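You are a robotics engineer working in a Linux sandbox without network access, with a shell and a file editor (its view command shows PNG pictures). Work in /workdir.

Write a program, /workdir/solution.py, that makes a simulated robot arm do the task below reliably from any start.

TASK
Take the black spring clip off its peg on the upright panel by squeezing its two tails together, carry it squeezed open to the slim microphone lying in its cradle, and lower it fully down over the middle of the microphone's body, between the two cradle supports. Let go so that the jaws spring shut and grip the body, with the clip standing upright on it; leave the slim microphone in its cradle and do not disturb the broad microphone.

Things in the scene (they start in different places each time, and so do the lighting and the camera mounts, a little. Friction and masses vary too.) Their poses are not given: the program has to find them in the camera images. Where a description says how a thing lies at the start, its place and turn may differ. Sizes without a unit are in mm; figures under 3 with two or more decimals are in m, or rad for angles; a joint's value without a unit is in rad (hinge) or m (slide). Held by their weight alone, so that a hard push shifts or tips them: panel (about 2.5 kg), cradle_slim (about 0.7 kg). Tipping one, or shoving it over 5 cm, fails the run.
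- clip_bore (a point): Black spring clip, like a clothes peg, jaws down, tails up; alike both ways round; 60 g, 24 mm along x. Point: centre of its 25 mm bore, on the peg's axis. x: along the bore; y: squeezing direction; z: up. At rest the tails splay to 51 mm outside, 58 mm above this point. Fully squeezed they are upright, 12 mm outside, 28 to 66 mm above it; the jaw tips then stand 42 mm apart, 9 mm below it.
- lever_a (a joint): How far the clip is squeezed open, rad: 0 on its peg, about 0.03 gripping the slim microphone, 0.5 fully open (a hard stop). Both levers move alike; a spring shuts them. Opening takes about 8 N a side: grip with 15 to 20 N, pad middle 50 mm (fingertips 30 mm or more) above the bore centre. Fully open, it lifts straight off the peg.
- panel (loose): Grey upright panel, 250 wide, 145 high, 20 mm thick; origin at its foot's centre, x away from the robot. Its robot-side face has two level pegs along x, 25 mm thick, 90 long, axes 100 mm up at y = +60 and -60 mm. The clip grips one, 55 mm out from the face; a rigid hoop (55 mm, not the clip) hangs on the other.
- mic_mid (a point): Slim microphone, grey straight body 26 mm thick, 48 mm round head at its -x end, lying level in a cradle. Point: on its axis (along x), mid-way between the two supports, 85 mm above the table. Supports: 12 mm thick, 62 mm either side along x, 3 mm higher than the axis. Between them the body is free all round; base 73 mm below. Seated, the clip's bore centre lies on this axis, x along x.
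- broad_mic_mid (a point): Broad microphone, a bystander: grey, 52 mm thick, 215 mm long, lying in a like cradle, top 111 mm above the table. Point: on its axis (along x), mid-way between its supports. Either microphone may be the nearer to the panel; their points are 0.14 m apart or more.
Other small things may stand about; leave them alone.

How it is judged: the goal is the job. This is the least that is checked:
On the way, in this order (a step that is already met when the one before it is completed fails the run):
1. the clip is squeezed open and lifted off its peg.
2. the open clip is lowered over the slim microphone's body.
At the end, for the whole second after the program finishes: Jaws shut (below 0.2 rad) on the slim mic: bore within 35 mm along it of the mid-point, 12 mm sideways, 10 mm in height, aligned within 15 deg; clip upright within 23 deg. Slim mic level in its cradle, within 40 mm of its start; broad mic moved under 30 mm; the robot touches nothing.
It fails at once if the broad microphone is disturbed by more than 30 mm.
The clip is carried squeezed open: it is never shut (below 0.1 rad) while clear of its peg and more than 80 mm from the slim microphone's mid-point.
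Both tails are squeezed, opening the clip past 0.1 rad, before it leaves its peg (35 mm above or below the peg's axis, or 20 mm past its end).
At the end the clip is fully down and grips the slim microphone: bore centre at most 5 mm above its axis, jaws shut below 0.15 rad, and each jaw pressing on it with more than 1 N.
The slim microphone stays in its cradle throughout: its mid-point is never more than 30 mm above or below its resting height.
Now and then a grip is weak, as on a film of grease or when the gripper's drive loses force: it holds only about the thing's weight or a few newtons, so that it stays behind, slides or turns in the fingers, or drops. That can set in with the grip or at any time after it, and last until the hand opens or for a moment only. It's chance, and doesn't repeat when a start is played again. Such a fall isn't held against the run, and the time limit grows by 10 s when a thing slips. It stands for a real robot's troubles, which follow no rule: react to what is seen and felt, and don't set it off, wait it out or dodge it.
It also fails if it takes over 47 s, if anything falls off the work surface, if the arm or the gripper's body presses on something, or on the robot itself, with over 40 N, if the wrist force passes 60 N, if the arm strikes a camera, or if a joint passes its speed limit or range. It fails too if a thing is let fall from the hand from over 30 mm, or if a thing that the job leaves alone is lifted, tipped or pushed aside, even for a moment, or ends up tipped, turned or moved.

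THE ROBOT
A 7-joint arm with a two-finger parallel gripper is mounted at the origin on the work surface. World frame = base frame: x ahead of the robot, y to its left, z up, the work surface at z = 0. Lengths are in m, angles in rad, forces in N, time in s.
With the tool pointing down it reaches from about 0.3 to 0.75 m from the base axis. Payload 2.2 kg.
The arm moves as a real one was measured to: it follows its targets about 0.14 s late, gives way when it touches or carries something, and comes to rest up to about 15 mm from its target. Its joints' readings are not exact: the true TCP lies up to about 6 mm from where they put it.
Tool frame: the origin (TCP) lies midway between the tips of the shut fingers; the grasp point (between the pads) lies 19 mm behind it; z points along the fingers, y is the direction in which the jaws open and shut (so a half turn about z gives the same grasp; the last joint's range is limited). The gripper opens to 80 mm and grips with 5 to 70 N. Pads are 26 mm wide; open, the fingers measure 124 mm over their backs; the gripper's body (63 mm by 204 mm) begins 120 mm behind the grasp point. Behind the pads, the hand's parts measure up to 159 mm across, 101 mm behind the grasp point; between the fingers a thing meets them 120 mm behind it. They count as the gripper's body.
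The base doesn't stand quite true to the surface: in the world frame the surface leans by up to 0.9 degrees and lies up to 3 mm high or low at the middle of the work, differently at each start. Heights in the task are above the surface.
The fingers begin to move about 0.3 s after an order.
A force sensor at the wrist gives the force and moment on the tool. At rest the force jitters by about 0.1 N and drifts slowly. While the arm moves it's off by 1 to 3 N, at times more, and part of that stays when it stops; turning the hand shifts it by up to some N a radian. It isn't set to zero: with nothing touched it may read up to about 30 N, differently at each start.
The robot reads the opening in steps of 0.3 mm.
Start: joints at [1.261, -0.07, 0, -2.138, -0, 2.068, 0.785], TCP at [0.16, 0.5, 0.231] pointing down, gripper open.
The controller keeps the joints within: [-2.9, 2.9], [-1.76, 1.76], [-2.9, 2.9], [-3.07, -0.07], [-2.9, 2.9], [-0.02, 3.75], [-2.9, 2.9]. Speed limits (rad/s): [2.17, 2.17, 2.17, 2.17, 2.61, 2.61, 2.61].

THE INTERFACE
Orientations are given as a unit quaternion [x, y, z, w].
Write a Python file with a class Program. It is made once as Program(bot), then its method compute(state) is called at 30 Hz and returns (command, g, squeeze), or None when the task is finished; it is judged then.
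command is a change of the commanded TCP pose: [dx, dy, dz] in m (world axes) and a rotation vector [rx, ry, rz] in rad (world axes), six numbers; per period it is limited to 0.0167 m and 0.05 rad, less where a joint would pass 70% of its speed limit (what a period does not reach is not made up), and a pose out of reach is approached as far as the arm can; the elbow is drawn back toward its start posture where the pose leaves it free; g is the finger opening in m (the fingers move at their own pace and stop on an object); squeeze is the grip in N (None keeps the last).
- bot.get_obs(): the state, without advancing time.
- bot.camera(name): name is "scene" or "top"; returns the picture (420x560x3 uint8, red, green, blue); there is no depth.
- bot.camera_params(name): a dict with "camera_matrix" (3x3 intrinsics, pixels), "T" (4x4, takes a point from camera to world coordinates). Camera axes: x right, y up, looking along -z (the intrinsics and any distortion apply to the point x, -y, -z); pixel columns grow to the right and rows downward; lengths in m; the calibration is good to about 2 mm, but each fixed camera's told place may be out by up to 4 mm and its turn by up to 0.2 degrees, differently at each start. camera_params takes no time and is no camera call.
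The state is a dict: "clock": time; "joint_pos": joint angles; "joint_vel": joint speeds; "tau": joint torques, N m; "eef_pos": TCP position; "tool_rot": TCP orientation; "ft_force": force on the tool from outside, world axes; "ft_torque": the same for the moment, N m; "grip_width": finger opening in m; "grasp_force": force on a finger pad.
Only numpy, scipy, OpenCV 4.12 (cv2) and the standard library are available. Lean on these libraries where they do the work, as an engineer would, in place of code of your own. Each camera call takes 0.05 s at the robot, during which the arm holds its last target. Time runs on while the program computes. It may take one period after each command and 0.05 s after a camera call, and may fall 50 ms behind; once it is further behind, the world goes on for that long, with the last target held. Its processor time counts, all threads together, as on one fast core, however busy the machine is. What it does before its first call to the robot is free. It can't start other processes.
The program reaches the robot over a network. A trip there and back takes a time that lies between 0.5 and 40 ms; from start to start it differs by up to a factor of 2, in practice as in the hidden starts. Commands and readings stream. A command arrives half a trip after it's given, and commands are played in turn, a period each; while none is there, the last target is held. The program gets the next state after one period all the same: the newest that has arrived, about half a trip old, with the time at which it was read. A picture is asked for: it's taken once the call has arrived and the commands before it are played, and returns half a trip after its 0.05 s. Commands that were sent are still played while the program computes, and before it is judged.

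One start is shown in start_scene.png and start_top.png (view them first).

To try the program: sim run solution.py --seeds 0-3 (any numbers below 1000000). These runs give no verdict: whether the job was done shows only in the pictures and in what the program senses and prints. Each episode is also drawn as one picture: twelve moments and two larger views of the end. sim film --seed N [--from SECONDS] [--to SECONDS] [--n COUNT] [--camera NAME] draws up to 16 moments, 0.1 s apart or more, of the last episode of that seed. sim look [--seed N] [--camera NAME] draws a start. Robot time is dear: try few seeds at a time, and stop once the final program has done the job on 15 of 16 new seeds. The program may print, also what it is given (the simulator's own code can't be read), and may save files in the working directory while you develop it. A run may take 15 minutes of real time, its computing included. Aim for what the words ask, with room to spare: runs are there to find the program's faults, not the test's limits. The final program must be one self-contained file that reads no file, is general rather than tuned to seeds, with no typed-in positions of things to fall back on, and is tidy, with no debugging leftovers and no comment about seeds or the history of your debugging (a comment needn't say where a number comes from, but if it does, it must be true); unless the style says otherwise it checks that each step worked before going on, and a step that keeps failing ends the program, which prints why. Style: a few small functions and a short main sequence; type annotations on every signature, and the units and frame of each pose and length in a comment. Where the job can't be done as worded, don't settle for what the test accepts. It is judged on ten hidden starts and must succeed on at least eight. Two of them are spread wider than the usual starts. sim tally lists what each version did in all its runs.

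View /workdir/start_scene.png

View /workdir/start_top.png

```bash
cd /workdir; ls -la; sim --help; sim run --help; sim look --help; sim film --help; nproc; python3 -c "import cv2,scipy,numpy;print(cv2.__version__,scipy.__version__,numpy.__version__)"; python3 -c "import matplotlib"
```

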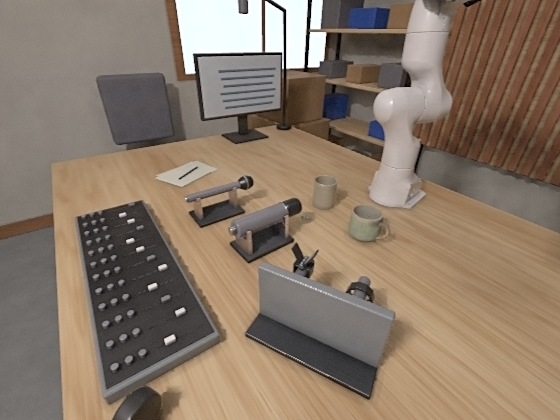

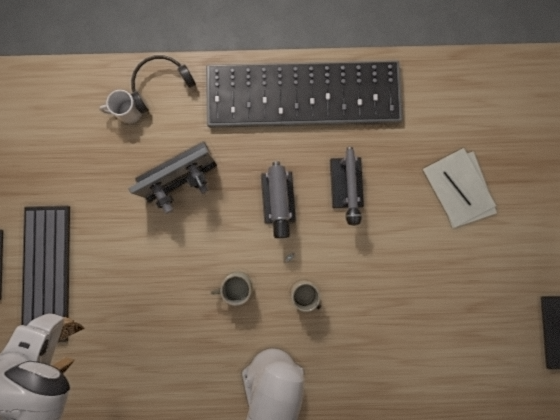

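```text
total 612
drwxr-xr-x  3 agent agent   4096 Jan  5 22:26 .
drwxr-xr-x 23 root  root    4096 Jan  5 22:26 ..
drwxr-xr-x  2 agent agent   4096 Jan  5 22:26 pics
-rw-r--r--  1 agent agent 323825 Jan  1  1970 start_scene.png
-rw-r--r--  1 agent agent 285173 Jan  1  1970 start_top.png
usage: sim [-h] {run,look,film,tally} ...

positional arguments:
  {run,look,film,tally}

options:
  -h, --help            show this help message and exit
usage: sim run [-h] [--seeds SEEDS] [--film] program

positional arguments:
  program

options:
  -h, --help     show this help message and exit
  --seeds SEEDS
  --film
usage: sim look [-h] [--seed SEED] [--camera CAMERA]

options:
  -h, --help       show this help message and exit
  --seed SEED
  --camera CAMERA
usage: sim film [-h] [--seed SEED] [--from START] [--to STOP] [--n N]
                [--camera CAMERA]

options:
  -h, --help       show this help message and exit
  --seed SEED
  --from START
  --to STOP
  --n N
  --camera CAMERA
4
4.12.0 1.16.1 2.3.5
Traceback (most recent call last):
  File "<string>", line 1, in <module>
    import matplotlib
ModuleNotFoundError: No module named 'matplotlib'
```

```bash
cd /workdir; mkdir -p data; cat > grab.py <<'E'
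import numpy as np, cv2, pickle, os, time
class Program:
    def __init__(s,bot):
        s.bot=bot
    def compute(s,st):
        d={'st':st}
        for n in('scene','top'):
            d[n]=[s.bot.camera(n) for _ in range(3)]; d[n+'_p']=s.bot.camera_params(n)
        print(d['scene_p'],d['top_p'],st)
        pickle.dump(d,open('data/g%d.pkl'%len(os.listdir('data')),'wb'))
        return None
E
time sim run grab.py --seeds 0; ls data pics; time sim look --seed 1; sim look --seed 1 --camera top; ls pics; sim tally
```

```text
seed 0: ran (1.62 s)
  peaks (forces smoothed over 0.04 s; joint_speed as a share of its limit): {'wrist_N': 0.04, 'joint_speed': 0.0}
  printed:
    {'camera_matrix': array([[285.54897241,   0.        , 279.94623799],
           [  0.        , 285.54897241, 207.65633248],
           [  0.        ,   0.        ,   1.        ]]), 'T': array([[-0.81770126, -0.32170668,  0.47735674,  0.86454381],
           [ 0.57551168, -0.47457974,  0.66600328,  0.51713627],
           [ 0.01228613,  0.81931611,  0.57321041,  0.53631015],
           [ 0.        ,  0.        ,  0.        ,  1.        ]])} {'camera_matrix': array([[410.99089809,   0.        , 273.83227883],
           [  0.        , 410.99089809, 204.7446088 ],
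           [  0.        ,   0.        ,   1.        ]]), 'T': array([[-0.00593242,  0.99718759, -0.07471092,  0.41715564],
           [-0.99996339, -0.0063764 , -0.00570553, -0.02246434],
           [-0.00616587,  0.07467434,  0.99718891,  1.27856313],
           [ 0.        ,  0.        ,  0.        ,  1.        ]])} {'clock': 0.0, 'joint_pos': array([ 1.26099884e+00, -6.94502239e-02, -1.07098317e-03, -2.13750396e+00,
           -1.18547947e-07,  2.06789745e+00,  7.85002250e-01]), 'joint_vel': array([-7.31680392e-04, -7.09185616e-04, -6.87452741e-04, -3.54763018e-04,
            2.31152645e-04,  1.02266546e-03, -3.31714444e-05]), 'tau': array([ 4.28180443e-02, -2.78159122e+01,  3.71704330e-02,  2.26105231e+01,
            5.52480040e-01,  2.40271656e+00, -2.53913959e-02]), 'eef_pos': array([0.16063434, 0.50000319, 0.23098377]), 'tool_rot': array([ 8.08048639e-01,  5.89115769e-01, -8.50199769e-05,  1.60618631e-05]), 'ft_force': array([ 2.34671744,  4.27910002, -7.15273807]), 'ft_torque': array([ 0.10335608, -0.14004131, -0.05285162]), 'grasp_force': 0.0, 'grip_width': 0.080372}
1 run
data:
g0.pkl

pics:
picture: /workdir/pics/look_1.png
picture: /workdir/pics/look_2.png
look_1.png
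look_2.png
version 1, grab.py: 1 runs, on seeds 0; peak wrist force 0 N, highest fall 0 mm, largest shift of a thing to be left alone 0 mm
The program as it stands hasn't run.

real	0m5.961s
user	0m0.057s
sys	0m0.004s

real	0m2.970s
user	0m0.043s
sys	0m0.008s
```

View /workdir/pics/look_1.png

View /workdir/pics/look_2.png

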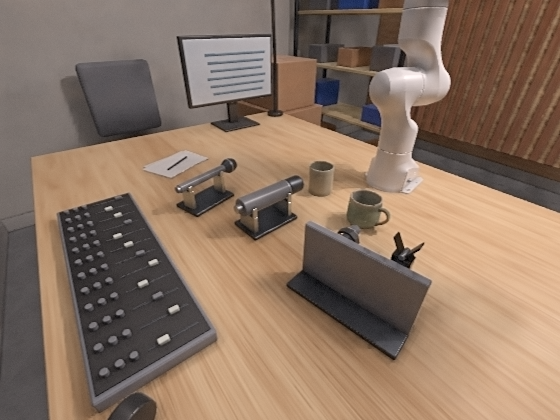

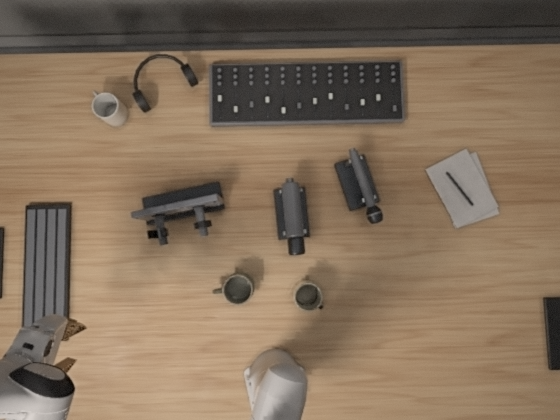

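```bash
cd /workdir; sed -i '/print(/d' grab.py; sim run grab.py --seeds 1-19 | tail -3; ls data; cat > m.py <<'E'
import pickle,cv2,numpy as np
D=[pickle.load(open(f'data/g{i}.pkl','rb')) for i in range(20)]
for d in D: print(d['scene_p']['T'][:3,3].round(3),d['top_p']['T'][:3,3].round(3),d['scene_p']['camera_matrix'][[0,0,1],[0,2,2]].round(1),d['top_p']['camera_matrix'][[0,0,1],[0,2,2]].round(1), np.std(d['top'][0].astype(float)-d['top'][1]).round(2),np.std(d['scene'][0].astype(float)-d['scene'][1]).round(2))
t=[d['top'][0][100:320,90:470] for d in D]
cv2.imwrite('pics/a.png',np.vstack([np.hstack(t[i:i+4]) for i in range(0,20,4)])[...,::-1])
t=[d['scene'][0][130:420,110:490] for d in D]
cv2.imwrite('pics/b.png',np.vstack([np.hstack(t[i:i+4]) for i in range(0,20,4)])[...,::-1])
E
python3 m.py
```

View /workdir/pics/a.png

View /workdir/pics/b.png

```text
seed 19: ran (1.62 s)
  peaks (forces smoothed over 0.04 s; joint_speed as a share of its limit): {'wrist_N': 0.02, 'joint_speed': 0.0}
19 run
g0.pkl
g1.pkl
g10.pkl
g11.pkl
g12.pkl
g13.pkl
g14.pkl
g15.pkl
g16.pkl
g17.pkl
g18.pkl
g19.pkl
g2.pkl
g3.pkl
g4.pkl
g5.pkl
g6.pkl
g7.pkl
g8.pkl
g9.pkl
[0.865 0.517 0.536] [ 0.417 -0.022  1.279] [285.5 279.9 207.7] [411.  273.8 204.7] 2.22 2.15
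[0.872 0.5   0.488] [ 4.18e-01 -1.00e-03  1.30e+00] [285.5 279.9 207.7] [411.  273.8 204.7] 2.23 2.22
[0.875 0.508 0.524] [ 0.405 -0.007  1.299] [285.5 279.9 207.7] [411.  273.8 204.7] 2.27 2.2
[0.883 0.521 0.523] [0.408 0.002 1.301] [285.5 279.9 207.7] [411.  273.8 204.7] 2.29 2.18
[0.885 0.537 0.514] [ 0.414 -0.011  1.307] [285.5 279.9 207.7] [411.  273.8 204.7] 2.31 2.24
[0.87  0.501 0.522] [ 0.411 -0.006  1.289] [285.5 279.9 207.7] [411.  273.8 204.7] 2.33 2.22
[0.871 0.513 0.522] [ 0.453 -0.019  1.294] [285.5 279.9 207.7] [411.  273.8 204.7] 2.3 2.27
[0.856 0.497 0.502] [ 0.39  -0.026  1.283] [285.5 279.9 207.7] [411.  273.8 204.7] 2.18 2.15
[0.899 0.52  0.488] [0.439 0.01  1.293] [285.5 279.9 207.7] [411.  273.8 204.7] 2.41 2.62
[0.878 0.53  0.496] [0.423 0.004 1.302] [285.5 279.9 207.7] [411.  273.8 204.7] 2.29 2.94
[0.857 0.54  0.513] [ 0.401 -0.003  1.305] [285.5 279.9 207.7] [411.  273.8 204.7] 2.3 2.27
[0.873 0.522 0.515] [ 0.451 -0.017  1.311] [285.5 279.9 207.7] [411.  273.8 204.7] 2.24 2.13
[0.866 0.53  0.528] [0.409 0.014 1.292] [285.5 279.9 207.7] [411.  273.8 204.7] 2.28 2.32
[0.894 0.519 0.519] [ 0.446 -0.01   1.304] [285.5 279.9 207.7] [411.  273.8 204.7] 2.27 2.23
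[0.866 0.491 0.507] [ 0.404 -0.012  1.3  ] [285.5 279.9 207.7] [411.  273.8 204.7] 2.15 2.2
[0.88  0.513 0.509] [0.423 0.004 1.295] [285.5 279.9 207.7] [411.  273.8 204.7] 2.27 2.07
[0.889 0.52  0.503] [ 0.416 -0.016  1.303] [285.5 279.9 207.7] [411.  273.8 204.7] 2.25 2.3
[0.875 0.498 0.523] [ 0.436 -0.006  1.289] [285.5 279.9 207.7] [411.  273.8 204.7] 2.24 2.23
[0.889 0.51  0.514] [ 0.422 -0.02   1.297] [285.5 279.9 207.7] [411.  273.8 204.7] 2.27 2.34
[0.87  0.523 0.505] [ 0.405 -0.022  1.304] [285.5 279.9 207.7] [411.  273.8 204.7] 2.3 2.15
```

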